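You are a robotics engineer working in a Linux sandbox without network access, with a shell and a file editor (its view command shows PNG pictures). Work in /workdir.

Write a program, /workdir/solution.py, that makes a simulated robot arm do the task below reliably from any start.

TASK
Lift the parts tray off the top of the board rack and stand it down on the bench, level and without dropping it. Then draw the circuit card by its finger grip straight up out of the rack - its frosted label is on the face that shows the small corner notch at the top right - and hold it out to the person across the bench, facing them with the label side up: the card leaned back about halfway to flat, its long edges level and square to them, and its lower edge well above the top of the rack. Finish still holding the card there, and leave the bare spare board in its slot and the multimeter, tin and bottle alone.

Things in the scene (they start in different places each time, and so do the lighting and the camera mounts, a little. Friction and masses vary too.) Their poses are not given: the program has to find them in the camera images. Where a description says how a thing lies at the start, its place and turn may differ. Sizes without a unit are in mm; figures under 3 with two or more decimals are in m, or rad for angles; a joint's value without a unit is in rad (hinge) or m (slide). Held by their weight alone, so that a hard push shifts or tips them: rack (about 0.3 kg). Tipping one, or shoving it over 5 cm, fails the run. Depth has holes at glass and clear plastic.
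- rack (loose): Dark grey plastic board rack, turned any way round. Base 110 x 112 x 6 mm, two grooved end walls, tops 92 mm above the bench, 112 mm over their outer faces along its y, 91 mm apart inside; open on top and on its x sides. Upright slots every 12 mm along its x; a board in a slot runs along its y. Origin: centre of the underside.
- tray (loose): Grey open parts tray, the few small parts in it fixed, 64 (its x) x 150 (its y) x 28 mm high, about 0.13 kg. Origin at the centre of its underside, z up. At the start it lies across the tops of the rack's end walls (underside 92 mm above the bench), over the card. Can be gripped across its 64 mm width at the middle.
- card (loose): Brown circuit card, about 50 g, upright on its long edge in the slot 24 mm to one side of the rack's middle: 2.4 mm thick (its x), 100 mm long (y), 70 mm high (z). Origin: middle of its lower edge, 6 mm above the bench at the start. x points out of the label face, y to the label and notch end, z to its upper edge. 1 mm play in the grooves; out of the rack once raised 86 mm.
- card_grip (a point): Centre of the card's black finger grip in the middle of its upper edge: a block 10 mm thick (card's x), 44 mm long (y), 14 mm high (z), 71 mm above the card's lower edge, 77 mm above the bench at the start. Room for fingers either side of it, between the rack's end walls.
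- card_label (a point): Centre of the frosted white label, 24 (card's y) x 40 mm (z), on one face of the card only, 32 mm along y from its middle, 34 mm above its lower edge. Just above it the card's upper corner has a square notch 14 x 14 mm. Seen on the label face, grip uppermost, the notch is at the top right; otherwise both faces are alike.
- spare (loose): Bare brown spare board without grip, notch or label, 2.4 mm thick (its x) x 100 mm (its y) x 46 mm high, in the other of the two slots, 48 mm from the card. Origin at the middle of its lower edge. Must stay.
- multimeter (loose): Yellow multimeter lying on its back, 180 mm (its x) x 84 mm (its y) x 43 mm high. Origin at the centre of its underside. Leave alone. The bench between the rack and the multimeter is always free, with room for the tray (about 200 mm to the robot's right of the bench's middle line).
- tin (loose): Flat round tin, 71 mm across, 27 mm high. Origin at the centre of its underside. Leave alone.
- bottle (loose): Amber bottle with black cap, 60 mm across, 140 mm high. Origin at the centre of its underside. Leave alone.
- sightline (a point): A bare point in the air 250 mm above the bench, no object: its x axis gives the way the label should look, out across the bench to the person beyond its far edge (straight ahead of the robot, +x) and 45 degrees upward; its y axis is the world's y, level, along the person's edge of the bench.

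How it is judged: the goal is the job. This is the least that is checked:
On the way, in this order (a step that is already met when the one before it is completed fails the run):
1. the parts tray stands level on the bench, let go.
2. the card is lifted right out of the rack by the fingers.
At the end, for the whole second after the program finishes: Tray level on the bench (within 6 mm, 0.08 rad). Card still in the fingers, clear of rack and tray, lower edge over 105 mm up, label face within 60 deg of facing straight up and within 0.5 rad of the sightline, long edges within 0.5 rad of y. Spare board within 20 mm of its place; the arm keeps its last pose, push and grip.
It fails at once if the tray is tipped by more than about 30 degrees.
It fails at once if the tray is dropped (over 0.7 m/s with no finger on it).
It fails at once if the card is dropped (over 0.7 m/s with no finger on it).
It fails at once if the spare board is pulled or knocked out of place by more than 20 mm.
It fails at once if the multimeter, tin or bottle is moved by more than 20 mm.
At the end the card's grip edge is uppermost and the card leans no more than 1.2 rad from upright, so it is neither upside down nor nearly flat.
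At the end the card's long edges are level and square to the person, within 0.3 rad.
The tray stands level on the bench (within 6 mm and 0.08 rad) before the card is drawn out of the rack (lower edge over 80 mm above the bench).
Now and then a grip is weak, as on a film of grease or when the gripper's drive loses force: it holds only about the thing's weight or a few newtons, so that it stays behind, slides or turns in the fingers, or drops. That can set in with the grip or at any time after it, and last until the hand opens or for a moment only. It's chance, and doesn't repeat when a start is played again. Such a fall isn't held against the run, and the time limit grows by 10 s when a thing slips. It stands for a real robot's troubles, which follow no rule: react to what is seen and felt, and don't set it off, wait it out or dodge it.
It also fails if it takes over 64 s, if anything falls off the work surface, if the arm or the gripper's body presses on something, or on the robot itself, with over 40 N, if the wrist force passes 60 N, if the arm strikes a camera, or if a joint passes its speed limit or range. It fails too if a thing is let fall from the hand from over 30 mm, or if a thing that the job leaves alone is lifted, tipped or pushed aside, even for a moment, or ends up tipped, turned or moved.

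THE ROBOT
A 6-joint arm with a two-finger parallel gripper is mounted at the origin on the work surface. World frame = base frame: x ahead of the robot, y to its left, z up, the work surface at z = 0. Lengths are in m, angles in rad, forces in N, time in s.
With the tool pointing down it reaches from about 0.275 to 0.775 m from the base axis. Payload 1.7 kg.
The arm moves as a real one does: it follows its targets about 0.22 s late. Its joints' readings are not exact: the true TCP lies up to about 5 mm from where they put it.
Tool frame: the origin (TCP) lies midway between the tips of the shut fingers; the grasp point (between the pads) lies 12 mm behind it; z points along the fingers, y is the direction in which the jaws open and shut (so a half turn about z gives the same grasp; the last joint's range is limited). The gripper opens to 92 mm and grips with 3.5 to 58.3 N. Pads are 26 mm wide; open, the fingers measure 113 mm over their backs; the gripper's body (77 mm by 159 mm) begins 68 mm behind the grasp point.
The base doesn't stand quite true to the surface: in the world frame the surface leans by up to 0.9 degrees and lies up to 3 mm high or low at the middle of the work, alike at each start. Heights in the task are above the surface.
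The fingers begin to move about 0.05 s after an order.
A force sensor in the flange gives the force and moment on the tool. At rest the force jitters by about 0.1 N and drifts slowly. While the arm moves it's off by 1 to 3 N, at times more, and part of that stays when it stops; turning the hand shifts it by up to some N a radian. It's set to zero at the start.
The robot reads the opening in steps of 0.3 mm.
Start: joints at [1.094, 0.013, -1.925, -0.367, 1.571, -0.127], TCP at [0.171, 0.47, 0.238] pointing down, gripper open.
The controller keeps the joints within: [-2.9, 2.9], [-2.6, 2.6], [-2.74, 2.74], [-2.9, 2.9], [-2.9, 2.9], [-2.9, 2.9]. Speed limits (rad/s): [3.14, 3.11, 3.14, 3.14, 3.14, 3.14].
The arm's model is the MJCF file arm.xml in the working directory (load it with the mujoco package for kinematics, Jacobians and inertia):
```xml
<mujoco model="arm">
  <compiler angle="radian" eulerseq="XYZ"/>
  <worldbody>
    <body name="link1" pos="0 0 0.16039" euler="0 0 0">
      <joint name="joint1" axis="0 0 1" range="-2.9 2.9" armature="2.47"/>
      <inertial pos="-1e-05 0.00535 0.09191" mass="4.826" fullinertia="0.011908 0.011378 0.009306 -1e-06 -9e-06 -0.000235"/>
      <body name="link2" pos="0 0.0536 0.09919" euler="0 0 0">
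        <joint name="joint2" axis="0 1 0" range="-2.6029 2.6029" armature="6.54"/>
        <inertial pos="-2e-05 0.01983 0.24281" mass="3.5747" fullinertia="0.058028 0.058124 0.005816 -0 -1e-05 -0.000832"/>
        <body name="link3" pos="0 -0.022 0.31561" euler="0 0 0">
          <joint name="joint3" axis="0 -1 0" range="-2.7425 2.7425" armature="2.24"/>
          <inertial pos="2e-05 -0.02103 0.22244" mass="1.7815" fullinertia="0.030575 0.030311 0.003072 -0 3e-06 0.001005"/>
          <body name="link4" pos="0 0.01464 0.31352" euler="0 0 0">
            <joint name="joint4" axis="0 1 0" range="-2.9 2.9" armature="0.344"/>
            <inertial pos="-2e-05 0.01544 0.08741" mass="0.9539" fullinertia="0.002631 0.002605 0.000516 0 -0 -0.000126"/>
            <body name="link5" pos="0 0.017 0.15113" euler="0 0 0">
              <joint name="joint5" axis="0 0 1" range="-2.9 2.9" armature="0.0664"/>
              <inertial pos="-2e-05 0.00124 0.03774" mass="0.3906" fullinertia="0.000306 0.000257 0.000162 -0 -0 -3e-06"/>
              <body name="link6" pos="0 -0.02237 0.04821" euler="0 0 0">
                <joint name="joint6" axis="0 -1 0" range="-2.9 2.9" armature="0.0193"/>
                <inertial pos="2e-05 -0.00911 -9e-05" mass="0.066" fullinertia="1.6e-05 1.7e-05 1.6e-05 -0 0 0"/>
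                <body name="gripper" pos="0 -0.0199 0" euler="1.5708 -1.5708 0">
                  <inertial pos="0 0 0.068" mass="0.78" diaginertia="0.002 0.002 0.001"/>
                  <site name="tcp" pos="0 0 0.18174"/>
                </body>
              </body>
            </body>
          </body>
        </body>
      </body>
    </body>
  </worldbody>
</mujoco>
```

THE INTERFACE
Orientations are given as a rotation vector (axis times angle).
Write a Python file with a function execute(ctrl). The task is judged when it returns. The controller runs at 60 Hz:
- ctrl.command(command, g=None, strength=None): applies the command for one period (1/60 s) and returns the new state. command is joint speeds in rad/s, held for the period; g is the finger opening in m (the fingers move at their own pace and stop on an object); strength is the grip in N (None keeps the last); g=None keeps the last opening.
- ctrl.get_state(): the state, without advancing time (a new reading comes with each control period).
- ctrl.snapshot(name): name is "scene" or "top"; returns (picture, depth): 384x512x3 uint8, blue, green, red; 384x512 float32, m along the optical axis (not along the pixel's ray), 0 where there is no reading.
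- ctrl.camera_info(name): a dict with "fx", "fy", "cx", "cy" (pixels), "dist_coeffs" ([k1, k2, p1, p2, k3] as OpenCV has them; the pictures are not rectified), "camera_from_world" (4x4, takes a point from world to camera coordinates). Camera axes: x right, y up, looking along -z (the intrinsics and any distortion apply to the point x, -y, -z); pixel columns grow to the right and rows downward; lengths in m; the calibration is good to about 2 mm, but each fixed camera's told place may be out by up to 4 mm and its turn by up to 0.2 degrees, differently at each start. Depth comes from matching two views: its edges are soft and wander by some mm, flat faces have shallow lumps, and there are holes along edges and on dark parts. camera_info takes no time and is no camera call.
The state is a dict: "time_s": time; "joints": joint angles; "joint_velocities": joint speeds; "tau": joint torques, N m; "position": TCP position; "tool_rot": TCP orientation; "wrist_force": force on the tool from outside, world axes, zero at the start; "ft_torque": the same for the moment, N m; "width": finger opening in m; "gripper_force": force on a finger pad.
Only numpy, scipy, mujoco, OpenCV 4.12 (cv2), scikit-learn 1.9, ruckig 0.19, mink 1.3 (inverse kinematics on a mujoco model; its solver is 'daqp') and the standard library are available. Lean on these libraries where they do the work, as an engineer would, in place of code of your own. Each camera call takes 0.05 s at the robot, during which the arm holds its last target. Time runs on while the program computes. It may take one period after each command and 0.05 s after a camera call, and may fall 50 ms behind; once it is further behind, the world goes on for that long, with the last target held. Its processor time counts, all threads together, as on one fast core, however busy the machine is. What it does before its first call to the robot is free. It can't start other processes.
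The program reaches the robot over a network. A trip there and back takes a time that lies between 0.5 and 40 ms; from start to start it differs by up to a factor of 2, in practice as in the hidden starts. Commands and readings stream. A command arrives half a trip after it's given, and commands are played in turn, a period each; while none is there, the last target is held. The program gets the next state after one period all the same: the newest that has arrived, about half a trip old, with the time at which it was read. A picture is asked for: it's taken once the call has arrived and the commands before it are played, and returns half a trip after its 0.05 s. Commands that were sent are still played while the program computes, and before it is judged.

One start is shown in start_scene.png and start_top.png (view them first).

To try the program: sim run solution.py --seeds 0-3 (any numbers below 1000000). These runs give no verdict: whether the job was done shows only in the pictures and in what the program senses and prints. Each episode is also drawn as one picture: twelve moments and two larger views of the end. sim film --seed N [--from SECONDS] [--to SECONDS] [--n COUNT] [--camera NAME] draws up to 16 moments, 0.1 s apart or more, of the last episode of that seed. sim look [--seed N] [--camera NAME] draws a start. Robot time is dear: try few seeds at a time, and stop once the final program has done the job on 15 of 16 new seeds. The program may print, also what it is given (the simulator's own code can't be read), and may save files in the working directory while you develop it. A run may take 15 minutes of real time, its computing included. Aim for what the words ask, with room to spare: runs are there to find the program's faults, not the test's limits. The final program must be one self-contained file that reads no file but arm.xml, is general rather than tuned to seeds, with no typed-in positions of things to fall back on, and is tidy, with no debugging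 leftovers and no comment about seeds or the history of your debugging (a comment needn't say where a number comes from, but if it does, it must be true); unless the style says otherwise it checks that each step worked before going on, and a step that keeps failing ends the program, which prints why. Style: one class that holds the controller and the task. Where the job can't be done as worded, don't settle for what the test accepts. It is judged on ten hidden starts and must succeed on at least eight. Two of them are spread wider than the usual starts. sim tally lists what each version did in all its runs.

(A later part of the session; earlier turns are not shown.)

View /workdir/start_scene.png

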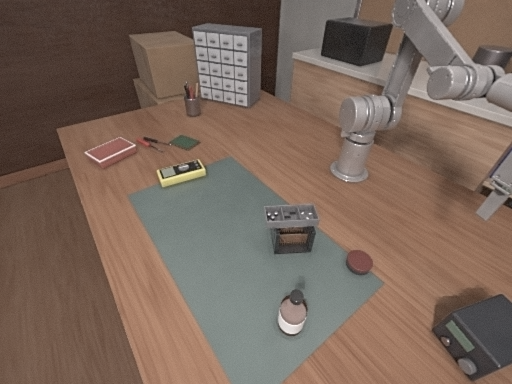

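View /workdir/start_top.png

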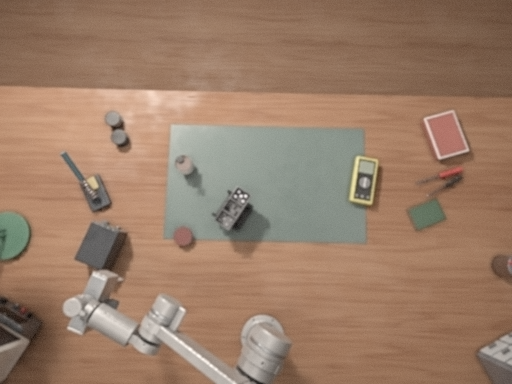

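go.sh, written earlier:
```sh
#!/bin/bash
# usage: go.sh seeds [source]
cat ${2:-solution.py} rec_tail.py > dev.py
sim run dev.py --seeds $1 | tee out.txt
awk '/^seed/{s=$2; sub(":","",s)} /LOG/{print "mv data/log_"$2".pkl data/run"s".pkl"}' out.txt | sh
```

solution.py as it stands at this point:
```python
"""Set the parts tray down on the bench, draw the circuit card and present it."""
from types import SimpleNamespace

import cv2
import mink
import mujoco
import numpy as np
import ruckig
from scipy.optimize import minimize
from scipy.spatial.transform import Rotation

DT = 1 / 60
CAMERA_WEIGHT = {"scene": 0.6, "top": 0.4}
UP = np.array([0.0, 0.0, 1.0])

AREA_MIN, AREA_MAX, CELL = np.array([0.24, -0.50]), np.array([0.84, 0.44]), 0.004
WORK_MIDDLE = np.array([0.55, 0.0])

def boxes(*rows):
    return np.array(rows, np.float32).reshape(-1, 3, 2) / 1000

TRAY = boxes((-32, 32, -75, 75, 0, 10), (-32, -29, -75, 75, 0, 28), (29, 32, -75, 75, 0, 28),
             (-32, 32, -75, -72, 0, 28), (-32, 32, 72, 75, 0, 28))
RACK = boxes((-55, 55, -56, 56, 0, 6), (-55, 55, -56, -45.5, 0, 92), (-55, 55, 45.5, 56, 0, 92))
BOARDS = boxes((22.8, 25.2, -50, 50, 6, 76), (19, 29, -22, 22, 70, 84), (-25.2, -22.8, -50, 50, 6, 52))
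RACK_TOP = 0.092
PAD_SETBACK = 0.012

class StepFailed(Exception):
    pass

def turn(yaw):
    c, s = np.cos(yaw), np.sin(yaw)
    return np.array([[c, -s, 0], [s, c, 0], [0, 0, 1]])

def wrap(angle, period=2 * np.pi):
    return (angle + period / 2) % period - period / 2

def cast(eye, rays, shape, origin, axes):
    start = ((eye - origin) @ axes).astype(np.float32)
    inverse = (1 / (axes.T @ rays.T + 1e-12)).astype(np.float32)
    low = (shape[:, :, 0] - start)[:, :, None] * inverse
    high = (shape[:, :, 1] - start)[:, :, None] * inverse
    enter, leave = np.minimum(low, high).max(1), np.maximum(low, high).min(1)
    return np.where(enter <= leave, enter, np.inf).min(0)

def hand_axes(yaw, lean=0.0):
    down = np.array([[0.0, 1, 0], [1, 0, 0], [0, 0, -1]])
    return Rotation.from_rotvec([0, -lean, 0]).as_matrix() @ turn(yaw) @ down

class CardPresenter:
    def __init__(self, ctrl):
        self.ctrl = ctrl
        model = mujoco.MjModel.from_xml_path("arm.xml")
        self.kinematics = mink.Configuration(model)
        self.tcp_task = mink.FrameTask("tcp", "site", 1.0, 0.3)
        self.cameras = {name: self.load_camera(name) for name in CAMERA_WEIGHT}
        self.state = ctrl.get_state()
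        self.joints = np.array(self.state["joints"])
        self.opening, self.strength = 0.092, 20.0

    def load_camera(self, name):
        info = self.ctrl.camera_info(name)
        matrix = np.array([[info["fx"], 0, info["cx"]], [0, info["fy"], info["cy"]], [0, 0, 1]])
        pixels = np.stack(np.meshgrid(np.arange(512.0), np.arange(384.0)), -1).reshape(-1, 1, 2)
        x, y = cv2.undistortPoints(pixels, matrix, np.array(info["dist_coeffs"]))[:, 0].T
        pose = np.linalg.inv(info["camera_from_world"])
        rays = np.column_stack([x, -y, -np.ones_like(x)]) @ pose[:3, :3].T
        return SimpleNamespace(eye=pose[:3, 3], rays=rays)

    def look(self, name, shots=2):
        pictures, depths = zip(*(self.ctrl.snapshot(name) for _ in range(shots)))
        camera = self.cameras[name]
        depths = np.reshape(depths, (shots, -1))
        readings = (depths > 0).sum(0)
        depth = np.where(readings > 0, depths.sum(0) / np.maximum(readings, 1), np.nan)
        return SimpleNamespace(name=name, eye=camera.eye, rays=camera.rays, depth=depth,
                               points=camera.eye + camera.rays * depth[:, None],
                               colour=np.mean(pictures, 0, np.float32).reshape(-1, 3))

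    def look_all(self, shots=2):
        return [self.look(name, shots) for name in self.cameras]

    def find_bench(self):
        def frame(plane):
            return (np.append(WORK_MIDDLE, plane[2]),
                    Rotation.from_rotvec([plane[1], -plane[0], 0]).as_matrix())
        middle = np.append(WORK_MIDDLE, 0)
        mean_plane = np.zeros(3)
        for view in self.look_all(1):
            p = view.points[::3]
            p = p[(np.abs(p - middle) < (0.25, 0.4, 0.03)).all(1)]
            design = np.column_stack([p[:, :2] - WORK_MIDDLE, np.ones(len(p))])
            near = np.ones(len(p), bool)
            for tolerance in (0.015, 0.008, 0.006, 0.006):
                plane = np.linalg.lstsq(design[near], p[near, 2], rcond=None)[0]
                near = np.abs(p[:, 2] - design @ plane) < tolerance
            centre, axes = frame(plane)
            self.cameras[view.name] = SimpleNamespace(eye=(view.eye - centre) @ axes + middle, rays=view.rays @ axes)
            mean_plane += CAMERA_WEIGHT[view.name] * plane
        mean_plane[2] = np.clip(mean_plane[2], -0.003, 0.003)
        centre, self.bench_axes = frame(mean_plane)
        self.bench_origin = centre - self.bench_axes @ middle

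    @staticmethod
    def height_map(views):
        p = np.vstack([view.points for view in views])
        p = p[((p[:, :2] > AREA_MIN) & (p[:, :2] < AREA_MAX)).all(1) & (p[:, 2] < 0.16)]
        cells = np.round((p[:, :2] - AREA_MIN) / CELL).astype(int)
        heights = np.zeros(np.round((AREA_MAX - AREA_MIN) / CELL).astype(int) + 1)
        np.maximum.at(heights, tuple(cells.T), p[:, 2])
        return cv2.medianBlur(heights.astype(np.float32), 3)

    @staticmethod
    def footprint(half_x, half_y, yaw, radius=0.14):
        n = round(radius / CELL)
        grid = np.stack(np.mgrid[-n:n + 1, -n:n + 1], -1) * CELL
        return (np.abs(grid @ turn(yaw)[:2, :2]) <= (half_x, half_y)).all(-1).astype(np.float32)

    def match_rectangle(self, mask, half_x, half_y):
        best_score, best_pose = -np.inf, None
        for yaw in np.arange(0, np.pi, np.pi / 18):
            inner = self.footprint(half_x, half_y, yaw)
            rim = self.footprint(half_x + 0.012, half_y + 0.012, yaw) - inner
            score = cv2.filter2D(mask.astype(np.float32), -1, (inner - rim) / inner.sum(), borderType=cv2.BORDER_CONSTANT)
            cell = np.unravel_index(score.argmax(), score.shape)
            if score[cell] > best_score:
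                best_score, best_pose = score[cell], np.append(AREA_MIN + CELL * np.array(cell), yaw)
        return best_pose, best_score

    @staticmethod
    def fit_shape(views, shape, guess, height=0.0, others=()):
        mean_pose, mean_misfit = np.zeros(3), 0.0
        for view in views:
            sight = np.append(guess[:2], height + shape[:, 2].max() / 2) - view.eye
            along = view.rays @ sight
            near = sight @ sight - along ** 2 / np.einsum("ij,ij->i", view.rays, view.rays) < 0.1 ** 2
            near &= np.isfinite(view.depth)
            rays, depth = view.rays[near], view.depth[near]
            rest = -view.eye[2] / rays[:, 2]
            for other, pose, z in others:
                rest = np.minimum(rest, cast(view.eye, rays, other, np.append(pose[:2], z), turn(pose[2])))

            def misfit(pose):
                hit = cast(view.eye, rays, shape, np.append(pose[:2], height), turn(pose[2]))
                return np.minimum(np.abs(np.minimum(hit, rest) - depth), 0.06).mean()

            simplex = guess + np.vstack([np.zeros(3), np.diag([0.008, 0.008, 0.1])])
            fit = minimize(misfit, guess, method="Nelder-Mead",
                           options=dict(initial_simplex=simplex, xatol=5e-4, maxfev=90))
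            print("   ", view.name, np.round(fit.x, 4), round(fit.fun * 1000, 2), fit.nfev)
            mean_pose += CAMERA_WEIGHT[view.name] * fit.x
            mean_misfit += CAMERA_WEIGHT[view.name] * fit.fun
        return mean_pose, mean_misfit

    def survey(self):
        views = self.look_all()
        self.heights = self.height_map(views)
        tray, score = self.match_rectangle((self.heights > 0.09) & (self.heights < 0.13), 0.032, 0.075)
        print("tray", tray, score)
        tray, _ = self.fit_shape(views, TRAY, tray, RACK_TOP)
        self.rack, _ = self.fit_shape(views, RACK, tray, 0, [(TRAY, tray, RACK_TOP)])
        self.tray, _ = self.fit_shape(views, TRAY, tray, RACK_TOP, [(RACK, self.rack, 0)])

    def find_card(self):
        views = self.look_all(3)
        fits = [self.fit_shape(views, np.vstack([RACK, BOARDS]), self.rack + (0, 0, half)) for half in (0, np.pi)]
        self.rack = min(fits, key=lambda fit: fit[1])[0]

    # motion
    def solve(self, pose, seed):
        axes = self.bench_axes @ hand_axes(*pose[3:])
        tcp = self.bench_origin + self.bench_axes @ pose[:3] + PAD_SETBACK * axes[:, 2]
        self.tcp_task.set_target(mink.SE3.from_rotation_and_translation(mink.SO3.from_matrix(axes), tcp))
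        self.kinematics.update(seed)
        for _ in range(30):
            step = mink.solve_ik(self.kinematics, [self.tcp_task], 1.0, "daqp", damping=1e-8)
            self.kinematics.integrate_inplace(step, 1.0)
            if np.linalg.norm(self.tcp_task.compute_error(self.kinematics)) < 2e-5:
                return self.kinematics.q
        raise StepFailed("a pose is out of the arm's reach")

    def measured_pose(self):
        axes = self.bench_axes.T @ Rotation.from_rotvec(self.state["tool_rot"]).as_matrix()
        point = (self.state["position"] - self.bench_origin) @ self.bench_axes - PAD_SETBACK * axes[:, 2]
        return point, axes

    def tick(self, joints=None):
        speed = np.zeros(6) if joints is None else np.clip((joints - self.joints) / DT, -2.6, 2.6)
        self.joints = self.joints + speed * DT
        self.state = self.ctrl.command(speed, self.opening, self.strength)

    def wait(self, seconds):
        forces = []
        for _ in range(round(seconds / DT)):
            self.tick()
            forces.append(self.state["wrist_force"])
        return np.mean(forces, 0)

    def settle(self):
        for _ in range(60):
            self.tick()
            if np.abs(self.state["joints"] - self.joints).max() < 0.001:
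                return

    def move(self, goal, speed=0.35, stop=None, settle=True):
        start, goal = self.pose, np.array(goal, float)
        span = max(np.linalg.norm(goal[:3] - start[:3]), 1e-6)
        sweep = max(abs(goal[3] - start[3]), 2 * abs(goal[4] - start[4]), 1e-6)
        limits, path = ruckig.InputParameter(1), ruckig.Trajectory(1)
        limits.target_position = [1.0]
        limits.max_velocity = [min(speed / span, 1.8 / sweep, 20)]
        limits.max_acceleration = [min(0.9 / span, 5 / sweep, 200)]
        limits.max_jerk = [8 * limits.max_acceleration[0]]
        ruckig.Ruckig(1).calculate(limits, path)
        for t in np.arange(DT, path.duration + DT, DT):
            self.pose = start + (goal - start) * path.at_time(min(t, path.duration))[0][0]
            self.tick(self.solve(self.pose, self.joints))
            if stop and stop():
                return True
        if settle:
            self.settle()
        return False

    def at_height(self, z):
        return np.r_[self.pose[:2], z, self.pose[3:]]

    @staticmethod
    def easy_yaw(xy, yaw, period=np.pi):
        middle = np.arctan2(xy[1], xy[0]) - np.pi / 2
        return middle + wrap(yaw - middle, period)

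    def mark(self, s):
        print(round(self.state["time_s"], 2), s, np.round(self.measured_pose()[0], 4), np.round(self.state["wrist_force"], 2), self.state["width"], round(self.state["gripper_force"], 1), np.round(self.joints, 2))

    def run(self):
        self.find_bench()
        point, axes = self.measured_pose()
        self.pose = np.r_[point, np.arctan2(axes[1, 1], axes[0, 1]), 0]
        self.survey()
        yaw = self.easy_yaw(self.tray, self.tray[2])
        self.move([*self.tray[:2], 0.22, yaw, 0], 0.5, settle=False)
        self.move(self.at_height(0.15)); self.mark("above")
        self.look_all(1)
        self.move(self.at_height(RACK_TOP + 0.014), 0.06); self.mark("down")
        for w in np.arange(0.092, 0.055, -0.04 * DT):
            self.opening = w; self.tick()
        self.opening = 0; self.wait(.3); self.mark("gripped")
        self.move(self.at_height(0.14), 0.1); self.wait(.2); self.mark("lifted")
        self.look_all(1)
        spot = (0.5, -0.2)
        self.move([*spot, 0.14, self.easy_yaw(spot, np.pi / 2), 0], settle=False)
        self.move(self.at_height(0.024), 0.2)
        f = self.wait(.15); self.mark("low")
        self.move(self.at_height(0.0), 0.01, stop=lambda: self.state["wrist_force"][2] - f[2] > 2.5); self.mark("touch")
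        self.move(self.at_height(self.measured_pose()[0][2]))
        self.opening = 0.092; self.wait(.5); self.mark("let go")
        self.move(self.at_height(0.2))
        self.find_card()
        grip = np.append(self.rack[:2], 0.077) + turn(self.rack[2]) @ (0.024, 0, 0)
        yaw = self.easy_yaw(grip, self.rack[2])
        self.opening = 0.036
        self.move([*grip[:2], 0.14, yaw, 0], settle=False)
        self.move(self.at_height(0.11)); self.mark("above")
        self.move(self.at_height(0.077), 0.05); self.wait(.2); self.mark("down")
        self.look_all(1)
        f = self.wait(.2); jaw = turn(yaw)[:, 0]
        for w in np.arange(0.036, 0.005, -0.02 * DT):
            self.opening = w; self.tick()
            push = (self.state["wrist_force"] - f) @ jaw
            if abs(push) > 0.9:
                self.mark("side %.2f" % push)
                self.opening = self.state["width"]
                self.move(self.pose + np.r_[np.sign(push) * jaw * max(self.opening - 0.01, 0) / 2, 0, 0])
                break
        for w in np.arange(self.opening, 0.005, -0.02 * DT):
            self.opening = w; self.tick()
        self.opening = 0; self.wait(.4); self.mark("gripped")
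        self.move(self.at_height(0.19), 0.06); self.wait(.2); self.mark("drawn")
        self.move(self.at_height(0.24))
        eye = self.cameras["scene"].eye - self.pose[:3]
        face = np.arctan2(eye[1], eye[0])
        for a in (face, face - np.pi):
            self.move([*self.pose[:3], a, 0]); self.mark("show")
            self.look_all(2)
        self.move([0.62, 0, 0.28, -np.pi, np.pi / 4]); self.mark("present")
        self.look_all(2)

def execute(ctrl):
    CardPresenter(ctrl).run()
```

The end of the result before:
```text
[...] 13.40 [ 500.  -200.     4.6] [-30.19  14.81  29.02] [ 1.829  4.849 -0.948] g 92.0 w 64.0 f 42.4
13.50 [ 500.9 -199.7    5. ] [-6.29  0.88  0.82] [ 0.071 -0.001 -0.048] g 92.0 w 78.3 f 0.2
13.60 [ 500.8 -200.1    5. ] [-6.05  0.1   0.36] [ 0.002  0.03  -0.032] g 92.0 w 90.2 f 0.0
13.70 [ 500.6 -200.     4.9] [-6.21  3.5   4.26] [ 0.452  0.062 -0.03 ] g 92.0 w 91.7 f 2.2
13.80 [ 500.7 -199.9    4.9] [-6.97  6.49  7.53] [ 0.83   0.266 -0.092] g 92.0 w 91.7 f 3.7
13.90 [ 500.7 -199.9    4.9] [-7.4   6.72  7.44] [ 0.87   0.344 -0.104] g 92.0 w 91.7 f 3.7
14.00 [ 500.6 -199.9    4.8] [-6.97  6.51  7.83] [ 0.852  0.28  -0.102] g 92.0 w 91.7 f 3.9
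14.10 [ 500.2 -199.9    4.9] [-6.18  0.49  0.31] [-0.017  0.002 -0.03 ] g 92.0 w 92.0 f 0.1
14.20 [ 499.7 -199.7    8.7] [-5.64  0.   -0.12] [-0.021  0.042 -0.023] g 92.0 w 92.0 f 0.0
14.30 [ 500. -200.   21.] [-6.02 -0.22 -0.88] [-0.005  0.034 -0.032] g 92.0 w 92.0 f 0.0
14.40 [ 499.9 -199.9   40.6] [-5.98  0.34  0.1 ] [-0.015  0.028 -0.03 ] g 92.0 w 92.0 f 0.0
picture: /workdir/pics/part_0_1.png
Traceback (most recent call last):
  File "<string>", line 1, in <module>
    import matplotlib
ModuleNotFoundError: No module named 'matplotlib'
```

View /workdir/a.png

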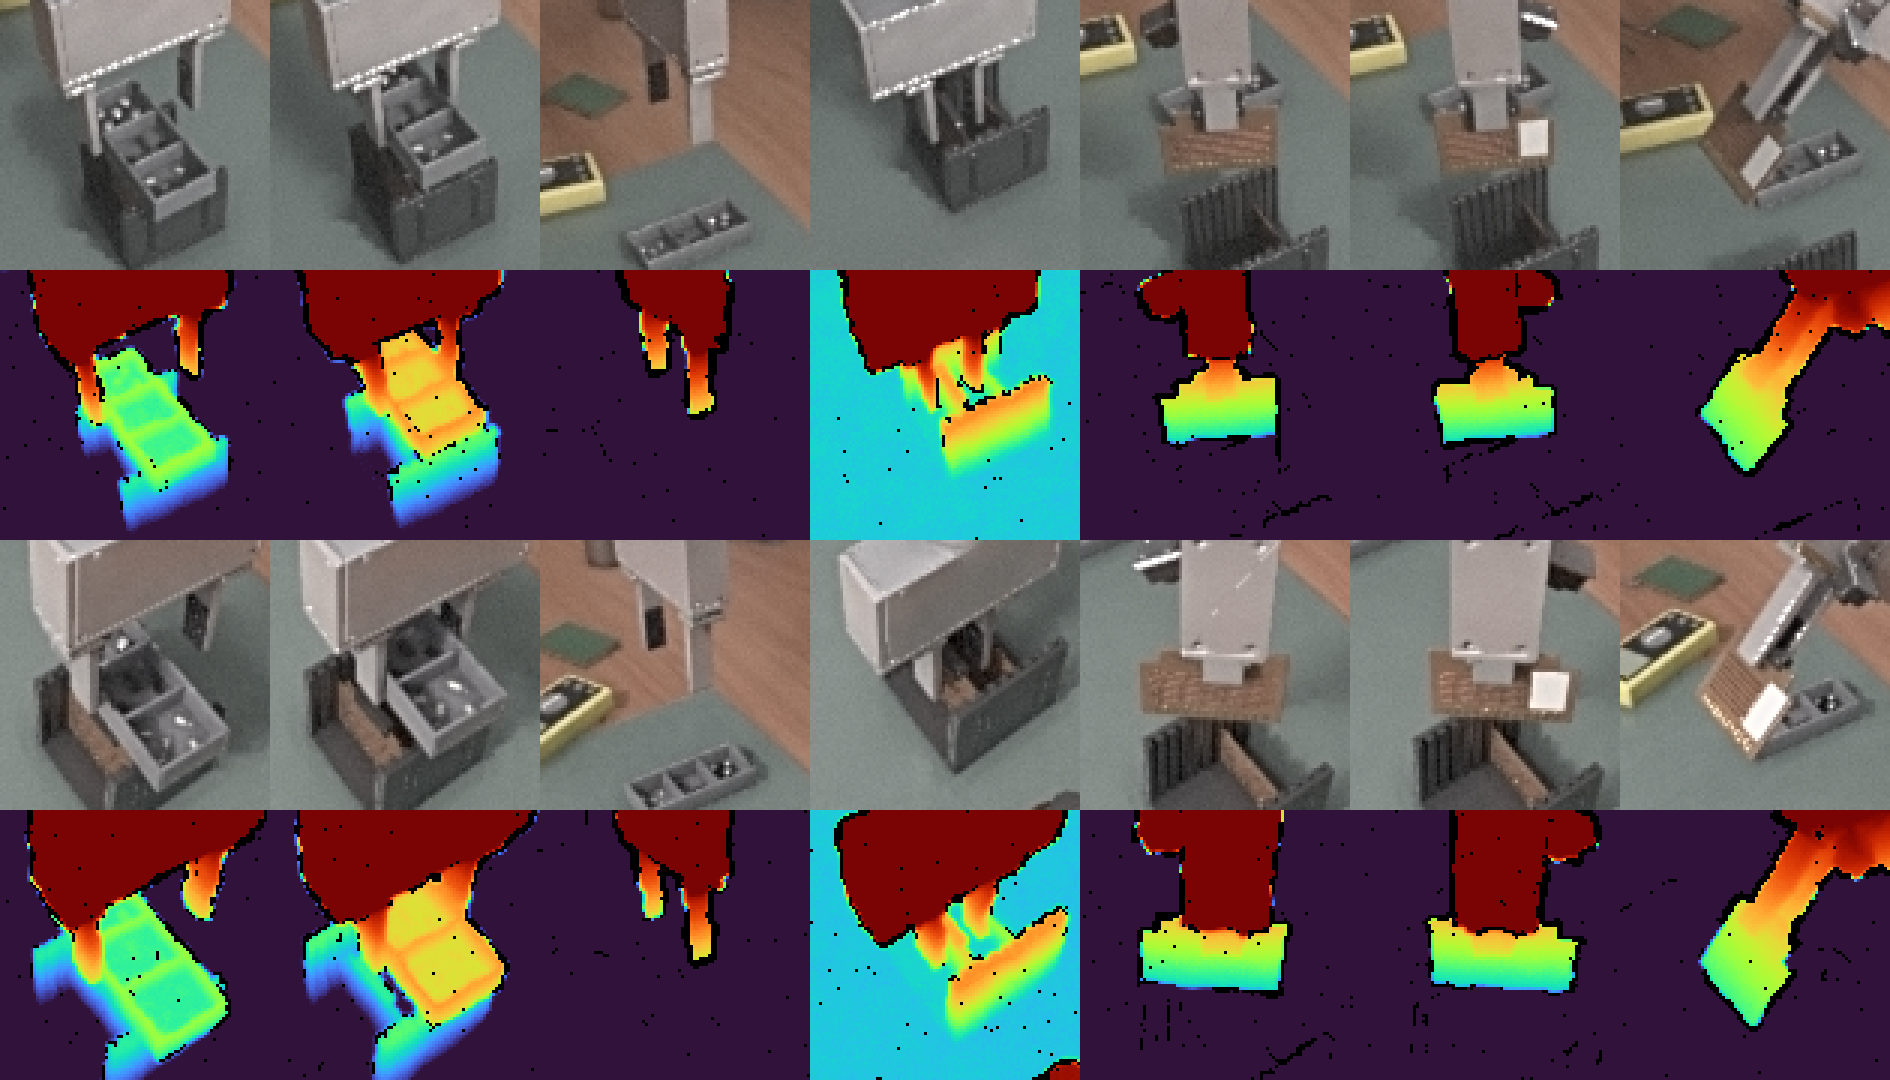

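```bash
cd /workdir; cat > solution.py <<'E'
"""Stand the parts tray on the bench, draw the circuit card and hold it out, label up.

Everything is worked out in the bench frame: the world frame, tilted and shifted so that the
bench is the plane z = 0. A pose is (x, y, z, yaw, pitch, roll), turned about z, then the new y,
then the new x. The hand's pose is that of its grasp point, with x along the jaws' travel and z
from the fingertips to the wrist, so a card that hangs by its grip shares the hand's axes.

Things are found by fitting box models to the depth pictures. The last millimetres, which the
cameras and joint readings cannot give, are found by touch.
"""
from types import SimpleNamespace

import cv2
import mink
import mujoco
import numpy as np
import ruckig
from scipy.ndimage import distance_transform_edt
from scipy.optimize import minimize
from scipy.spatial.transform import Rotation


def boxes(*rows):
    """A shape made of boxes, each given as (x0, x1, y0, y1, z0, z1) in mm."""
    return np.array(rows, np.float32).reshape(-1, 3, 2) / 1000


TRAY = boxes((-32, 32, -75, 75, 0, 10), (-32, -29, -75, 75, 0, 28), (29, 32, -75, 75, 0, 28),
             (-32, 32, -75, -72, 0, 28), (-32, 32, 72, 75, 0, 28))
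RACK = boxes((-55, 55, -56, 56, 0, 6), (-55, 55, -56, -45.5, 0, 92), (-55, 55, 45.5, 56, 0, 92))
# The rack with the card on its +x side and the spare board on its -x side.
FULL_RACK = np.vstack([RACK, boxes((22.8, 25.2, -50, 50, 6, 76), (19, 29, -22, 22, 70, 84),
                                   (-25.2, -22.8, -50, 50, 6, 52))])
# The card about the centre of its grip, and the hand shut on that grip.
CARD = boxes((-1.2, 1.2, -50, 50, -71, -1), (-5, 5, -22, 22, -7, 7))
HAND = boxes((-16, 16, -13, 13, -12, 68), (-80, 80, -38, 38, 68, 150))
# The middle of the label, and the same patch at the card's other end.
LABEL_PATCH = boxes((-1.2, 1.2, 24, 40, -52, -22))
PLAIN_PATCH = boxes((-1.2, 1.2, -40, -24, -52, -22))

RACK_TOP = 0.092
TRAY_WIDTH, TRAY_LENGTH = 0.064, 0.150
TRAY_HOLD = 0.021  # grasp point over the tray's underside; keeps the fingertips off the bench
GRIP_IN_RACK = (0.024, 0.0, 0.077)
GRIP_THICKNESS = 0.010

DT = 1 / 60
MAX_JOINT_SPEED = 2.6
PAD_SETBACK = 0.012
TOOL_IN_HAND = np.array([[0.0, 1, 0], [1, 0, 0], [0, 0, -1]])
FULLY_OPEN = 0.092
LIGHT_GRIP, FIRM_GRIP = 3.5, 30.0

CARRY_HEIGHT = RACK_TOP + TRAY_HOLD + 0.025
DRAWN_HEIGHT = 0.19
TRAVEL_HEIGHT = 0.20
PARK = (0.33, -0.33, 0.24, -2.36, 0.0, 0.0)  # out of both cameras' way
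TRAY_AIM, SHOW_AIM = (0.50, -0.20), (0.64, 0.0)  # the free spots nearest to these are used
SHOW_HEIGHT, SHOW_LEAN = 0.25, np.pi / 4
ATTEMPTS = 4

CAMERA_WEIGHT = {"scene": 0.6, "top": 0.4}
WORK_MIDDLE = np.array([0.55, 0.0, 0.0])
MAP_MIN, MAP_MAX, CELL = np.array([0.24, -0.50]), np.array([0.84, 0.44]), 0.004
ON_PLANE = [0, 1, 3]  # the parts of a pose that are free for a thing standing level


def axes_of(pose):
    return Rotation.from_euler("ZYX", pose[3:]).as_matrix()


def pose_of(origin, axes):
    """The pose with this origin and these axes; roll is zero where it cannot be told from yaw."""
    upright = np.hypot(axes[2, 1], axes[2, 2])
    pitch = np.arctan2(-axes[2, 0], upright)
    if upright < 1e-6:
        return np.r_[origin, np.arctan2(-axes[0, 1], axes[1, 1]), pitch, 0.0]
    return np.r_[origin, np.arctan2(axes[1, 0], axes[0, 0]), pitch,
                 np.arctan2(axes[2, 1], axes[2, 2])]


def compose(outer, inner):
    axes = axes_of(outer)
    return pose_of(outer[:3] + axes @ inner[:3], axes @ axes_of(inner))


def invert(pose):
    axes = axes_of(pose).T
    return pose_of(-axes @ pose[:3], axes)


def half_turned(pose):
    return compose(pose, (0, 0, 0, np.pi, 0, 0))


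def at_height(pose, z):
    return np.r_[pose[:2], z, pose[3:]]


def unwound(pose, period=2 * np.pi):
    """The same hand pose, its yaw changed by whole periods to suit the last joint's range."""
    middle = np.arctan2(pose[1], pose[0]) - np.pi / 2
    return np.r_[pose[:3], middle + (pose[3] - middle + period / 2) % period - period / 2, pose[4:]]


def cast(view, shape, pose):
    """The depth at which each of a view's rays meets a shape; infinite where it misses."""
    axes = axes_of(pose)
    eye = ((view.eye - pose[:3]) @ axes).astype(np.float32)
    per_metre = (1 / (axes.T @ view.rays.T + 1e-12)).astype(np.float32)
    low = (shape[:, :, 0] - eye)[:, :, None] * per_metre
    high = (shape[:, :, 1] - eye)[:, :, None] * per_metre
    enter, leave = np.minimum(low, high).max(1), np.maximum(low, high).min(1)
    return np.where(enter <= leave, enter, np.inf).min(0)


class CardPresenter:
    """Holds the controller and does the task. A step that keeps failing raises RuntimeError."""

    def __init__(self, ctrl):
        self.ctrl = ctrl
        self.kinematics = mink.Configuration(mujoco.MjModel.from_xml_path("arm.xml"))
        self.tcp_task = mink.FrameTask("tcp", "site", position_cost=1.0, orientation_cost=0.3)
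        self.cameras = {name: self.load_camera(name) for name in CAMERA_WEIGHT}
        self.bench_origin, self.bench_axes = np.zeros(3), np.eye(3)
        self.state = ctrl.get_state()
        self.forces = [self.state["wrist_force"]]
        self.joints = np.array(self.state["joints"])  # joint targets
        self.hand = self.measured_hand()  # the hand pose those targets stand for
        self.opening, self.strength = FULLY_OPEN, FIRM_GRIP
        self.held_width = None
        self.start_heights = None
        self.rack = None

    # ---------------------------------------------------------------- the task

    def run(self):
        try:
            self.find_bench()
            self.clear_tray()
            self.report("the tray stands on the bench")
            self.show_card()
            self.report("the card is held out, label up")
        except RuntimeError as reason:
            self.report(f"stopped: {reason}")

    def report(self, message):
        print(f"{self.state['time_s']:5.1f} s  {message}")

    def clear_tray(self):
        """Move the tray from the rack to the bench, and see that it stands there."""
        views = self.look()
        self.start_heights = self.height_map(views)
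        for _ in range(ATTEMPTS):
            tray = self.find_tray_on_rack(views)
            if tray is None:
                raise RuntimeError("the tray is seen neither on the rack nor level on the bench")
            placed = self.move_tray(tray)
            self.let_go()
            if placed is not None and self.tray_stands(self.look(), placed):
                return
            self.report("the tray is not where it was meant to go; looking for it")
            self.move(PARK)
            views = self.look()
            guess = self.match_rectangle(self.new_on_bench(views), TRAY_WIDTH, TRAY_LENGTH)
            if self.tray_stands(views, guess):
                return
        raise RuntimeError(f"the tray could not be moved in {ATTEMPTS} attempts")

    def move_tray(self, tray):
        """Carry the tray until it rests on the bench. Returns its pose there, or None."""
        spot = np.r_[self.free_spot(TRAY_AIM, 0.11), 0, np.pi / 2, 0, 0]
        grasp = unwound(at_height(tray, RACK_TOP + TRAY_HOLD), np.pi)
        place = unwound(spot, np.pi)
        carried = (self.take(grasp, TRAY_WIDTH)
                   and self.lift(CARRY_HEIGHT, speed=0.08)
                   and self.carry(at_height(place, CARRY_HEIGHT))
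                   and self.carry(at_height(place, TRAY_HOLD + 0.035), speed=0.2))
        return spot if carried and self.set_tray_down() else None

    def set_tray_down(self):
        """Lower the tray until the bench is felt."""
        self.settle()
        if self.lower(TRAY_HOLD + 0.010, speed=0.03, force=3.0):
            self.report("the tray has shifted in the fingers; letting the bench level it")
            self.strength = LIGHT_GRIP
            self.lower(TRAY_HOLD + 0.006, speed=0.02, force=12.0)
        else:
            self.lower(TRAY_HOLD - 0.008, speed=0.008, force=1.5)
        return self.holding()

    def show_card(self):
        """Draw the card and present it, taking it again if it gets away."""
        for _ in range(ATTEMPTS):
            in_hand = self.fetch_card()
            if in_hand is not None and self.present(in_hand):
                return
            self.report("the card is not safely in the fingers; looking for it")
            self.let_go()
            self.move(PARK)
        raise RuntimeError(f"the card could not be held in {ATTEMPTS} attempts")

    def fetch_card(self):
        """Take the card and lift it clear. Returns its expected pose in the hand, or None."""
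        grip = self.find_grip_in_rack(self.look(shots=3))
        if grip is None:
            raise RuntimeError("the card is not seen in its slot")
        drawn = (self.take(unwound(grip, np.pi), GRIP_THICKNESS)
                 and self.lift(DRAWN_HEIGHT, speed=0.08))
        return np.zeros(6) if drawn else None

    def present(self, in_hand):
        """Read which face has the label and turn it to the person. False if the card is lost."""
        spot = self.free_spot(SHOW_AIM, 0.11)
        to_camera = self.cameras["scene"].eye[:2] - spot
        reading = np.r_[spot, TRAVEL_HEIGHT, np.arctan2(to_camera[1], to_camera[0]), 0, 0]
        showing = np.r_[spot, SHOW_HEIGHT, 0, -SHOW_LEAN, 0]
        goal = unwound(reading, np.pi)
        for _ in range(ATTEMPTS + 1):
            if not self.carry(goal):
                return False
            self.settle()
            card, label_seen = self.inspect_card(compose(self.measured_hand(), in_hand))
            self.tick()
            if card is None or not self.holding():
                return False
            error = Rotation.from_matrix(axes_of(showing).T @ axes_of(card)).magnitude()
            print("DBG card", np.round(card, 3), label_seen, round(error, 3), np.round(self.joints, 2))
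            if label_seen and error < 0.15:
                return True
            in_hand = compose(invert(self.measured_hand()), card)
            goal = unwound(compose(showing, invert(in_hand)))
        raise RuntimeError("the card is held, but its label is not seen to face the person")

    # ---------------------------------------------------------------- handling

    def take(self, grasp, width):
        """Come down around a thing of this width and grip it. True if it is held."""
        self.opening = min(width + 0.03, FULLY_OPEN)
        self.move(at_height(grasp, TRAVEL_HEIGHT), speed=0.5, settle=False)
        self.move(at_height(grasp, grasp[2] + 0.032))
        if self.lower(grasp[2], speed=0.04, force=4.0):
            self.report("the fingers met something on the way down")
            return False
        return self.close_on(width)

    def close_on(self, width):
        """Shut the fingers, shifting the hand toward the thing's middle if one touches first."""
        jaws = axes_of(self.hand)[:, 0]
        self.strength = LIGHT_GRIP
        rest = self.resting_force()
        centred = False
        while self.opening > width - 0.004:
            self.opening -= 0.025 * DT
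            self.tick()
            push = (self.force() - rest) @ jaws
            gap = self.state["width"] - width
            if abs(push) > 0.7 and gap > 0.001 and not centred:
                print("DBG centre", round(push, 2), gap)
                self.opening = self.state["width"] + 0.001
                self.move(self.hand + np.r_[np.sign(push) * jaws * (gap + 0.001) / 2, 0, 0, 0])
                centred = True
        self.opening, self.strength, self.held_width = max(width - 0.02, 0.0), FIRM_GRIP, width
        self.wait(0.25)
        print("DBG gripped", self.state["time_s"], np.round(self.force() - rest, 2), self.state["width"], self.state["gripper_force"])
        return self.holding()

    def holding(self):
        return abs(self.state["width"] - self.held_width) < 0.005

    def lift(self, height, speed):
        """Raise the held thing straight up. False if it stays behind or catches."""
        rest = self.force()
        stopped = self.move(at_height(self.hand, height), speed, stop=lambda: (
            not self.holding() or rest[2] - self.force()[2] > 10.0))
        return not stopped and self.holding()

    def carry(self, goal, speed=0.35):
        """Move with a thing in hand. Stops and returns False if it is lost."""
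        return not self.move(goal, speed, stop=lambda: not self.holding(), settle=False)

    def lower(self, height, speed, force):
        """Go straight down. On meeting this force, stop just short of it and return True."""
        rest = self.resting_force()
        touched = self.move(at_height(self.hand, height), speed,
                            stop=lambda: self.force()[2] - rest[2] > force)
        if touched:
            # The target runs ahead of the arm, so it is pulled back at once.
            self.hand = at_height(self.hand, self.measured_hand()[2] + 0.0006)
            print("DBG touch", self.state["time_s"], np.round(self.hand, 4))
            joints = self.solve(self.hand, self.joints)
            for _ in range(12):
                self.tick(joints)
        return touched

    def let_go(self):
        """Open the fingers and rise clear of everything."""
        self.settle()
        if self.held_width is not None:
            self.opening, self.held_width = min(self.held_width + 0.03, FULLY_OPEN), None
            self.wait(0.4)
        self.move(at_height(self.hand, max(self.hand[2], TRAVEL_HEIGHT)))

    # ---------------------------------------------------------------- the arm

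    def tick(self, joints=None):
        """Run one control period, heading for these joint targets."""
        speeds = np.zeros(6) if joints is None else (joints - self.joints) / DT
        speeds /= max(1.0, np.abs(speeds).max() / MAX_JOINT_SPEED)
        self.joints = self.joints + speeds * DT
        self.state = self.ctrl.command(speeds, self.opening, self.strength)
        self.forces = self.forces[-11:] + [self.state["wrist_force"]]

    def wait(self, seconds):
        for _ in range(round(seconds / DT)):
            self.tick()

    def force(self, readings=3):
        return np.mean(self.forces[-readings:], 0)

    def resting_force(self):
        self.wait(0.1)
        return self.force(8)

    def settle(self, stop=lambda: False):
        """Let the arm catch up with its targets. True if `stop` cut that short."""
        for _ in range(round(1.0 / DT)):
            if np.abs(self.state["joints"] - self.joints).max() < 0.002:
                break
            self.tick()
            if stop():
                return True
        return False

    def move(self, goal, speed=0.35, stop=lambda: False, settle=True):
        """Move the hand along a straight line. True if `stop` cut that short."""
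        start, change = self.hand, goal - self.hand
        span = max(np.linalg.norm(change[:3]), 0.002)
        sweep = max(np.linalg.norm(change[3:] * (1, 2, 2)), 0.002)
        line, path = ruckig.InputParameter(1), ruckig.Trajectory(1)
        line.target_position = [1.0]
        line.max_velocity = [min(speed / span, 1.8 / sweep)]
        line.max_acceleration = [min(0.9 / span, 5.0 / sweep)]
        line.max_jerk = [8 * line.max_acceleration[0]]
        ruckig.Ruckig(1).calculate(line, path)
        for t in np.arange(DT, path.duration + DT, DT):
            self.hand = start + change * path.at_time(min(t, path.duration))[0][0]
            self.tick(self.solve(self.hand, self.joints))
            if stop():
                return True
        return settle and self.settle(stop)

    def solve(self, hand, near):
        """The joint angles near the given ones that put the hand at this pose."""
        axes = self.bench_axes @ axes_of(hand) @ TOOL_IN_HAND
        tcp = self.bench_origin + self.bench_axes @ hand[:3] + PAD_SETBACK * axes[:, 2]
        self.tcp_task.set_target(
            mink.SE3.from_rotation_and_translation(mink.SO3.from_matrix(axes), tcp))
        self.kinematics.update(near)
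        for _ in range(30):
            step = mink.solve_ik(self.kinematics, [self.tcp_task], 1.0, "daqp", damping=1e-8)
            self.kinematics.integrate_inplace(step, 1.0)
            if np.linalg.norm(self.tcp_task.compute_error(self.kinematics)) < 2e-5:
                return self.kinematics.q
        raise RuntimeError("a pose is out of the arm's reach")

    def measured_hand(self):
        tool = self.bench_axes.T @ Rotation.from_rotvec(self.state["tool_rot"]).as_matrix()
        tcp = self.bench_axes.T @ (self.state["position"] - self.bench_origin)
        return pose_of(tcp - PAD_SETBACK * tool[:, 2], tool @ TOOL_IN_HAND.T)

    # ---------------------------------------------------------------- finding things

    def find_bench(self):
        """Fit the bench plane in each camera, and go over to the bench frame."""
        def frame(plane):
            axes = Rotation.from_rotvec([plane[1], -plane[0], 0]).as_matrix()
            return WORK_MIDDLE + (0, 0, plane[2]) - axes @ WORK_MIDDLE, axes

        mean_plane = np.zeros(3)
        for view in self.look(shots=1):
            points = self.points(view)[::3] - WORK_MIDDLE
            points = points[(np.abs(points) < (0.25, 0.4, 0.03)).all(1)]
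            if len(points) < 500:
                raise RuntimeError(f"the {view.name} camera does not see the bench")
            design = np.column_stack([points[:, :2], np.ones(len(points))])
            near = np.ones(len(points), bool)
            for tolerance in (0.015, 0.008, 0.006, 0.006):
                plane = np.linalg.lstsq(design[near], points[near, 2], rcond=None)[0]
                near = np.abs(points[:, 2] - design @ plane) < tolerance
            origin, axes = frame(plane)
            camera = self.cameras[view.name]
            camera.eye, camera.rays = (camera.eye - origin) @ axes, camera.rays @ axes
            mean_plane += CAMERA_WEIGHT[view.name] * plane
        mean_plane[2] = np.clip(mean_plane[2], -0.003, 0.003)
        self.bench_origin, self.bench_axes = frame(mean_plane)
        self.hand = unwound(self.measured_hand())

    def find_tray_on_rack(self, views):
        """The tray's pose on top of the rack, or None. Also finds the rack."""
        heights = self.height_map(views)
        raised = (heights > RACK_TOP) & (heights < RACK_TOP + 0.04)
        guess = at_height(self.match_rectangle(raised, TRAY_WIDTH, TRAY_LENGTH), RACK_TOP)
        tray = self.fit(views, TRAY, guess)
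        rack = at_height(tray.pose, 0) if self.rack is None else self.rack
        self.rack = self.fit(views, RACK, rack, others=[(TRAY, tray.pose)]).pose
        tray = self.fit(views, TRAY, tray.pose, others=[(RACK, self.rack)])
        print("DBG tray", np.round(tray.pose, 4), round(tray.support, 2))
        return tray.pose if tray.support > 0.6 else None

    def tray_stands(self, views, guess):
        """Whether the tray is seen level on the bench near this pose."""
        tray = self.fit(views, TRAY, guess)
        tray = self.fit(views, TRAY, tray.pose, free=[2, 5])
        print("DBG stands", np.round(tray.pose, 4), round(tray.support, 2))
        return tray.support > 0.7 and abs(tray.pose[2]) < 0.007 and abs(tray.pose[5]) < 0.08

    def find_grip_in_rack(self, views):
        """The pose of the card's grip in either of the two slots, or None."""
        fits = [self.fit(views, FULL_RACK, guess) for guess in (self.rack, half_turned(self.rack))]
        self.rack = min(fits, key=lambda fit: fit.misfit).pose
        grip = compose(self.rack, np.r_[GRIP_IN_RACK, 0, 0, 0])
        card = self.fit(views, CARD, grip, free=[], others=[(RACK, self.rack)])
        print("DBG rack", np.round(self.rack, 4), [round(f.misfit * 1000, 2) for f in fits], round(card.support, 2))
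        return grip if card.support > 0.3 else None

    def inspect_card(self, guess):
        """The held card's pose, x out of its label face, and whether the label is in view.

        A face seen to be plain means that the label is on the other one.
        """
        views = self.look(names=["scene"])
        hand = [(HAND, self.measured_hand())]
        fit = self.fit(views, CARD, guess, free=[0, 1, 2, 5], others=hand)
        fit = self.fit(views, CARD, fit.pose, free=range(6), others=hand)
        print("DBG inhand", np.round(compose(invert(hand[0][1]), fit.pose), 3), round(fit.support, 2))
        if fit.support < 0.5:
            return None, False
        view, card = self.crop(views[0], fit.pose[:3]), fit.pose
        if (view.eye - card[:3]) @ axes_of(card)[:, 0] < 0:
            card = half_turned(card)
        patches = [view.whiteness[np.abs(cast(view, patch, card) - view.depth) < 0.015]
                   for patch in (LABEL_PATCH, PLAIN_PATCH)]
        if min(map(len, patches)) < 4:
            return fit.pose, False
        print("DBG label", [(len(p), np.median(p)) for p in patches])
        label_seen = np.median(patches[0]) > 1.5 * np.median(patches[1])
        return (card if label_seen else half_turned(card)), label_seen

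    def free_spot(self, aim, clearance):
        """The spot nearest to `aim` with this much bare bench around it, or the best there is."""
        room = distance_transform_edt(self.start_heights < 0.014) * CELL
        spots = MAP_MIN + CELL * np.moveaxis(np.indices(room.shape), 0, -1)
        cost = np.linalg.norm(spots - aim, axis=-1) + 10 * np.maximum(clearance - room, 0)
        reach = np.linalg.norm(spots, axis=-1)
        cost[(reach < 0.42) | (reach > 0.68)] = np.inf
        return spots.reshape(-1, 2)[cost.argmin()]

    def new_on_bench(self, views):
        """The map cells that were bare at the start and now hold something low."""
        heights = self.height_map(views)
        return (self.start_heights < 0.014) & (heights > 0.007) & (heights < 0.045)

    # ---------------------------------------------------------------- the cameras

    def load_camera(self, name):
        """A camera's place, and each pixel's ray per metre of depth."""
        info = self.ctrl.camera_info(name)
        matrix = np.array([[info["fx"], 0, info["cx"]], [0, info["fy"], info["cy"]], [0, 0, 1]])
        pixels = np.stack(np.meshgrid(np.arange(512.0), np.arange(384.0)), -1).reshape(-1, 1, 2)
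        x, y = cv2.undistortPoints(pixels, matrix, np.array(info["dist_coeffs"]))[:, 0].T
        mount = np.linalg.inv(info["camera_from_world"])
        rays = np.column_stack([x, -y, -np.ones_like(x)]) @ mount[:3, :3].T
        return SimpleNamespace(eye=mount[:3, 3], rays=rays)

    def look(self, shots=2, names=tuple(CAMERA_WEIGHT)):
        """One view per camera: the pixels that have depth, averaged over some shots."""
        views = []
        for name in names:
            pictures, depths = zip(*(self.ctrl.snapshot(name) for _ in range(shots)))
            depths = np.reshape(depths, (shots, -1))
            readings = (depths > 0).sum(0)
            valid = readings > 0
            blue, green, red = np.mean(pictures, 0, np.float32).reshape(-1, 3)[valid].T
            camera = self.cameras[name]
            views.append(SimpleNamespace(
                name=name, eye=camera.eye, rays=camera.rays[valid],
                depth=depths.sum(0)[valid] / readings[valid],
                whiteness=np.minimum(np.minimum(blue, green), red)))
        return views

    @staticmethod
    def points(view):
        return view.eye + view.rays * view.depth[:, None]

    @staticmethod
    def crop(view, centre, radius=0.1):
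        """The part of a view whose rays pass near a point."""
        sight = centre - view.eye
        along = (view.rays @ sight) ** 2 / np.einsum("ij,ij->i", view.rays, view.rays)
        near = sight @ sight - along < radius ** 2
        return SimpleNamespace(name=view.name, eye=view.eye, rays=view.rays[near],
                               depth=view.depth[near], whiteness=view.whiteness[near])

    def height_map(self, views):
        """Heights over the work area, indexed [x, y], leaving out the raised arm."""
        points = np.vstack([self.points(view) for view in views])
        inside = ((points[:, :2] > MAP_MIN) & (points[:, :2] < MAP_MAX)).all(1)
        points = points[inside & (points[:, 2] < 0.16)]
        cells = np.round((points[:, :2] - MAP_MIN) / CELL).astype(int)
        heights = np.zeros(np.round((MAP_MAX - MAP_MIN) / CELL).astype(int) + 1)
        np.maximum.at(heights, tuple(cells.T), points[:, 2])
        return cv2.medianBlur(heights.astype(np.float32), 3)

    @staticmethod
    def match_rectangle(mask, size_x, size_y):
        """The pose on the bench at which a rectangle of this size best matches a map mask."""
        offsets = CELL * np.stack(np.mgrid[-25:26, -25:26, 0:1], -1)[:, :, 0]
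        best_score, best_pose = -np.inf, None
        for yaw in np.arange(0, np.pi, np.pi / 18):
            local = np.abs(offsets @ axes_of((0, 0, 0, yaw, 0, 0)))
            outside = np.maximum(local[..., 0] - size_x / 2, local[..., 1] - size_y / 2)
            kernel = 2.0 * (outside <= 0) - (outside <= 0.012)
            score = cv2.filter2D(np.float32(mask), -1, kernel, borderType=cv2.BORDER_CONSTANT)
            cell = np.unravel_index(score.argmax(), score.shape)
            if score[cell] > best_score:
                best_score = score[cell]
                best_pose = np.r_[MAP_MIN + CELL * np.array(cell), 0, yaw, 0, 0]
        return best_pose

    def fit(self, views, shape, guess, free=ON_PLANE, others=()):
        """Refine the `free` parts of a shape's pose, given the (shape, pose) of other things.

        Each camera has its own calibration error, so each is fitted alone and the results are
        averaged, leaving out a camera whose view is blocked. `support` is the share of the
        shape's pixels that have the expected depth.
        """
        middle = guess[:3] + axes_of(guess) @ (shape.min((0, 2)) + shape.max((0, 2))) / 2
        fits = [self.fit_view(self.crop(view, middle), shape, guess, list(free), others)
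                for view in views]
        shifts, misfits, supports = map(np.array, zip(*fits))
        weights = np.array([CAMERA_WEIGHT[view.name] for view in views])
        clear = weights * (supports >= 0.7 * supports.max())
        return SimpleNamespace(pose=compose(guess, np.average(shifts, 0, clear)),
                               misfit=np.average(misfits, 0, weights), support=supports.max())

    @staticmethod
    def fit_view(view, shape, guess, free, others):
        """Shift a shape until its rendered depth agrees with a view: (shift, misfit, support)."""
        backdrop = -view.eye[2] / view.rays[:, 2]
        for other in others:
            backdrop = np.minimum(backdrop, cast(view, *other))
        steps = np.diag([0.008, 0.008, 0.008, 0.1, 0.1, 0.1])[free]

        def render(amounts):
            return cast(view, shape, compose(guess, amounts @ steps))

        def misfit(amounts):
            error = np.abs(np.minimum(render(amounts), backdrop) - view.depth)
            return np.minimum(error, 0.06).mean()

        best = np.zeros(len(free))
        if free:
            options = dict(initial_simplex=np.vstack([best, np.eye(len(free))]),
                           xatol=0.02, maxfev=35 * len(free))
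            best = minimize(misfit, best, method="Nelder-Mead", options=options).x
        expected = render(best)
        agrees = np.abs(expected - view.depth)[expected < backdrop] < 0.015
        return best @ steps, misfit(best), agrees.sum() / max(len(agrees), 30)


def execute(ctrl):
    CardPresenter(ctrl).run()
E
./go.sh 1-4
```

```text
seed 1: ran (29.92 s, 0.45 s of it while the program computed)
  peaks (forces smoothed over 0.04 s; joint_speed as a share of its limit): {'wrist_N': 3.75, 'joint_speed': 0.52}
  printed:
    DBG tray [ 0.5954  0.2045  0.092  -0.0502 -0.      0.    ] 0.95
    DBG gripped 6.2833 [-0.29  0.13  0.32] 0.06396 29.931129813194275
    DBG touch 12.9333 [ 0.5    -0.2     0.0232 -1.5708  0.      0.    ]
    DBG stands [ 0.4952 -0.1977 -0.0021  1.5843 -0.      0.0062] 0.95
     15.3 s  the tray stands on the bench
    DBG rack [ 0.5994  0.2014  0.      0.0034 -0.      0.    ] [np.float64(4.65), np.float64(7.06)] 0.88
    DBG gripped 21.825 [ 0.35 -0.26 -0.  ] 0.009984 29.999930262565613
    DBG inhand [-0.003 -0.007 -0.002 -0.004  0.004 -0.009] 0.88
    DBG label [(55, np.float32(211.0)), (56, np.float32(84.25))]
    DBG card [ 0.635  0.005  0.199  1.173 -0.005  0.007] True 1.386 [-0.1   0.49 -1.5  -0.43  1.57  0.3 ]
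    DBG inhand [ 3.000e-03 -9.000e-03 -2.000e-03 -3.136e+00  1.100e-02 -1.000e-03] 0.9
    DBG label [(68, np.float32(246.0)), (58, np.float32(91.25))]
    DBG card [ 0.636  0.001  0.247  0.014 -0.771 -0.019] True 0.02 [-0.14  0.58 -2.   -1.8   1.66  1.47]
     28.5 s  the card is held out, label up
    LOG 505f2c
seed 2: ran (31.12 s, 0.33 s of it while the program computed)
  peaks (forces smoothed over 0.04 s; joint_speed as a share of its limit): {'wrist_N': 5.78, 'joint_speed': 0.69}
  printed:
    DBG tray [ 0.5897  0.0889  0.092   0.635  -0.      0.    ] 0.94
    DBG centre 0.74 0.0071360000000000035
    DBG gripped 7.1417 [-0.2  -0.05 -0.9 ] 0.06396 29.97038036584854
    DBG touch 13.5083 [ 0.5    -0.2     0.0228 -1.5708  0.      0.    ]
    DBG stands [ 5.0060e-01 -1.9640e-01 -2.8000e-03  1.5695e+00 -0.0000e+00 -7.0000e-04] 0.95
     16.6 s  the tray stands on the bench
    DBG rack [ 0.5911  0.0888  0.      0.5481 -0.      0.    ] [np.float64(5.0), np.float64(8.42)] 0.97
    DBG centre 1.04 0.0037280000000000004
    DBG gripped 23.5833 [-0.22 -0.6  -0.45] 0.009984 29.99816805124283
    DBG inhand [-0.003 -0.001 -0.002 -0.002  0.016  0.009] 0.91
    DBG label [(45, np.float32(106.0)), (47, np.float32(81.5))]
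    DBG card [ 0.672 -0.096  0.199 -1.865  0.016  0.011] False 1.976 [-0.24  0.6  -1.32 -0.36  1.57  0.05]
    DBG inhand [-0.003  0.004  0.001 -0.009  0.013 -0.004] 0.89
    DBG label [(47, np.float32(197.5)), (40, np.float32(63.0))]
    DBG card [ 0.67  -0.094  0.253 -0.011 -0.79  -0.006] True 0.017 [-0.3   0.65 -1.84 -1.71  1.77 -1.79]
     29.8 s  the card is held out, label up
    LOG 7b0092
seed 3: ran (30.09 s, 0.36 s of it while the program computed)
  peaks (forces smoothed over 0.04 s; joint_speed as a share of its limit): {'wrist_N': 4.9, 'joint_speed': 0.77}
  printed:
    DBG tray [ 0.5471  0.0988  0.092   0.3446 -0.      0.    ] 0.91
    DBG gripped 6.5083 [ 0.02 -0.29  0.19] 0.06396 29.999267756938934
    DBG touch 13.0083 [ 0.5    -0.2     0.0219 -1.5708  0.      0.    ]
    DBG stands [ 0.506  -0.1953 -0.0026  1.5597 -0.      0.02  ] 0.91
     15.6 s  the tray stands on the bench
    DBG rack [ 0.5475  0.0955  0.     -2.7588 -0.      0.    ] [np.float64(8.1), np.float64(4.95)] 0.92
    DBG centre 0.79 0.0024799999999999996
    DBG gripped 22.6417 [ 0.51 -0.09 -0.89] 0.009984 29.998966455459595
    DBG inhand [-0.007  0.    -0.004  0.002 -0.021  0.036] 0.85
    DBG label [(48, np.float32(236.0)), (51, np.float32(126.5))]
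    DBG card [ 0.678 -0.049  0.197  1.256  0.021 -0.038] True 1.45 [-0.17  0.6  -1.32 -0.35  1.56  0.15]
    DBG inhand [-1.000e-03 -3.000e-03 -3.000e-03 -3.138e+00  3.100e-02 -8.000e-03] 0.88
    DBG label [(56, np.float32(219.25)), (45, np.float32(73.5))]
    DBG card [ 0.672 -0.054  0.247  0.004 -0.776  0.025] True 0.03 [-0.24  0.65 -1.87 -1.75  1.77  1.4 ]
     28.7 s  the card is held out, label up
    LOG 1ed15a
seed 4: ran (33.2 s, 0.28 s of it while the program computed)
  peaks (forces smoothed over 0.04 s; joint_speed as a share of its limit): {'wrist_N': 4.55, 'joint_speed': 0.6}
  printed:
    DBG tray [ 0.5949  0.0276  0.092   0.8299 -0.      0.    ] 0.92
    DBG gripped 6.425 [-0.17  0.04  0.  ] 0.06396 29.998396039009094
    DBG touch 12.1583 [ 0.5    -0.2     0.0269 -1.5708  0.      0.    ]
    DBG stands [ 0.503  -0.1954 -0.0018  1.5724 -0.     -0.0111] 0.95
     14.5 s  the tray stands on the bench
    DBG rack [ 0.5913  0.0361  0.      0.7524 -0.      0.    ] [np.float64(5.27), np.float64(9.05)] 0.92
    DBG centre 0.85 0.0015440000000000002
    DBG gripped 21.1583 [-0.37  0.4   0.45] 0.009984 29.999757707118988
    DBG inhand [-0.005  0.003 -0.002  0.003 -0.011 -0.018] 0.86
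    DBG label [(40, np.float32(126.5)), (41, np.float32(73.5))]
    DBG card [ 0.601 -0.156  0.199  1.212  0.011  0.016] True 1.428 [-0.36  0.42 -1.59 -0.45  1.56  0.  ]
    DBG inhand [ 1.00e-03  1.00e-03 -3.00e-03  3.14e+00  1.20e-02  9.80e-02] 0.89
    DBG label [(40, np.float32(64.75)), (34, np.float32(57.5))]
    DBG card [ 0.593 -0.158  0.246  3.137  0.786 -0.083] False 3.138 [-0.47  0.52 -2.1  -1.8   1.88  1.23]
    DBG inhand [-0.001  0.002 -0.003  0.     0.014  0.067] 0.88
    DBG label [(42, np.float32(179.0)), (33, np.float32(60.0))]
    DBG card [ 0.595 -0.159  0.249  0.006 -0.76   0.16 ] True 0.167 [-0.52  0.47 -2.08 -1.65  2.01 -1.98]
    DBG inhand [-0.001 -0.001 -0.003 -0.009  0.021  0.154] 0.9
    DBG label [(39, np.float32(177.5)), (34, np.float32(65.25))]
    DBG card [ 0.596 -0.163  0.251 -0.013 -0.781  0.097] True 0.088 [-0.45  0.52 -2.09 -1.81  1.82 -1.9 ]
     31.8 s  the card is held out, label up
    LOG 7bc046
seed 1 drawn, picture: /workdir/pics/film_12_1.png
seed 2 drawn, picture: /workdir/pics/film_12_2.png
seed 3 drawn, picture: /workdir/pics/film_12_3.png
seed 4 drawn, picture: /workdir/pics/film_12_4.png
4 run
```

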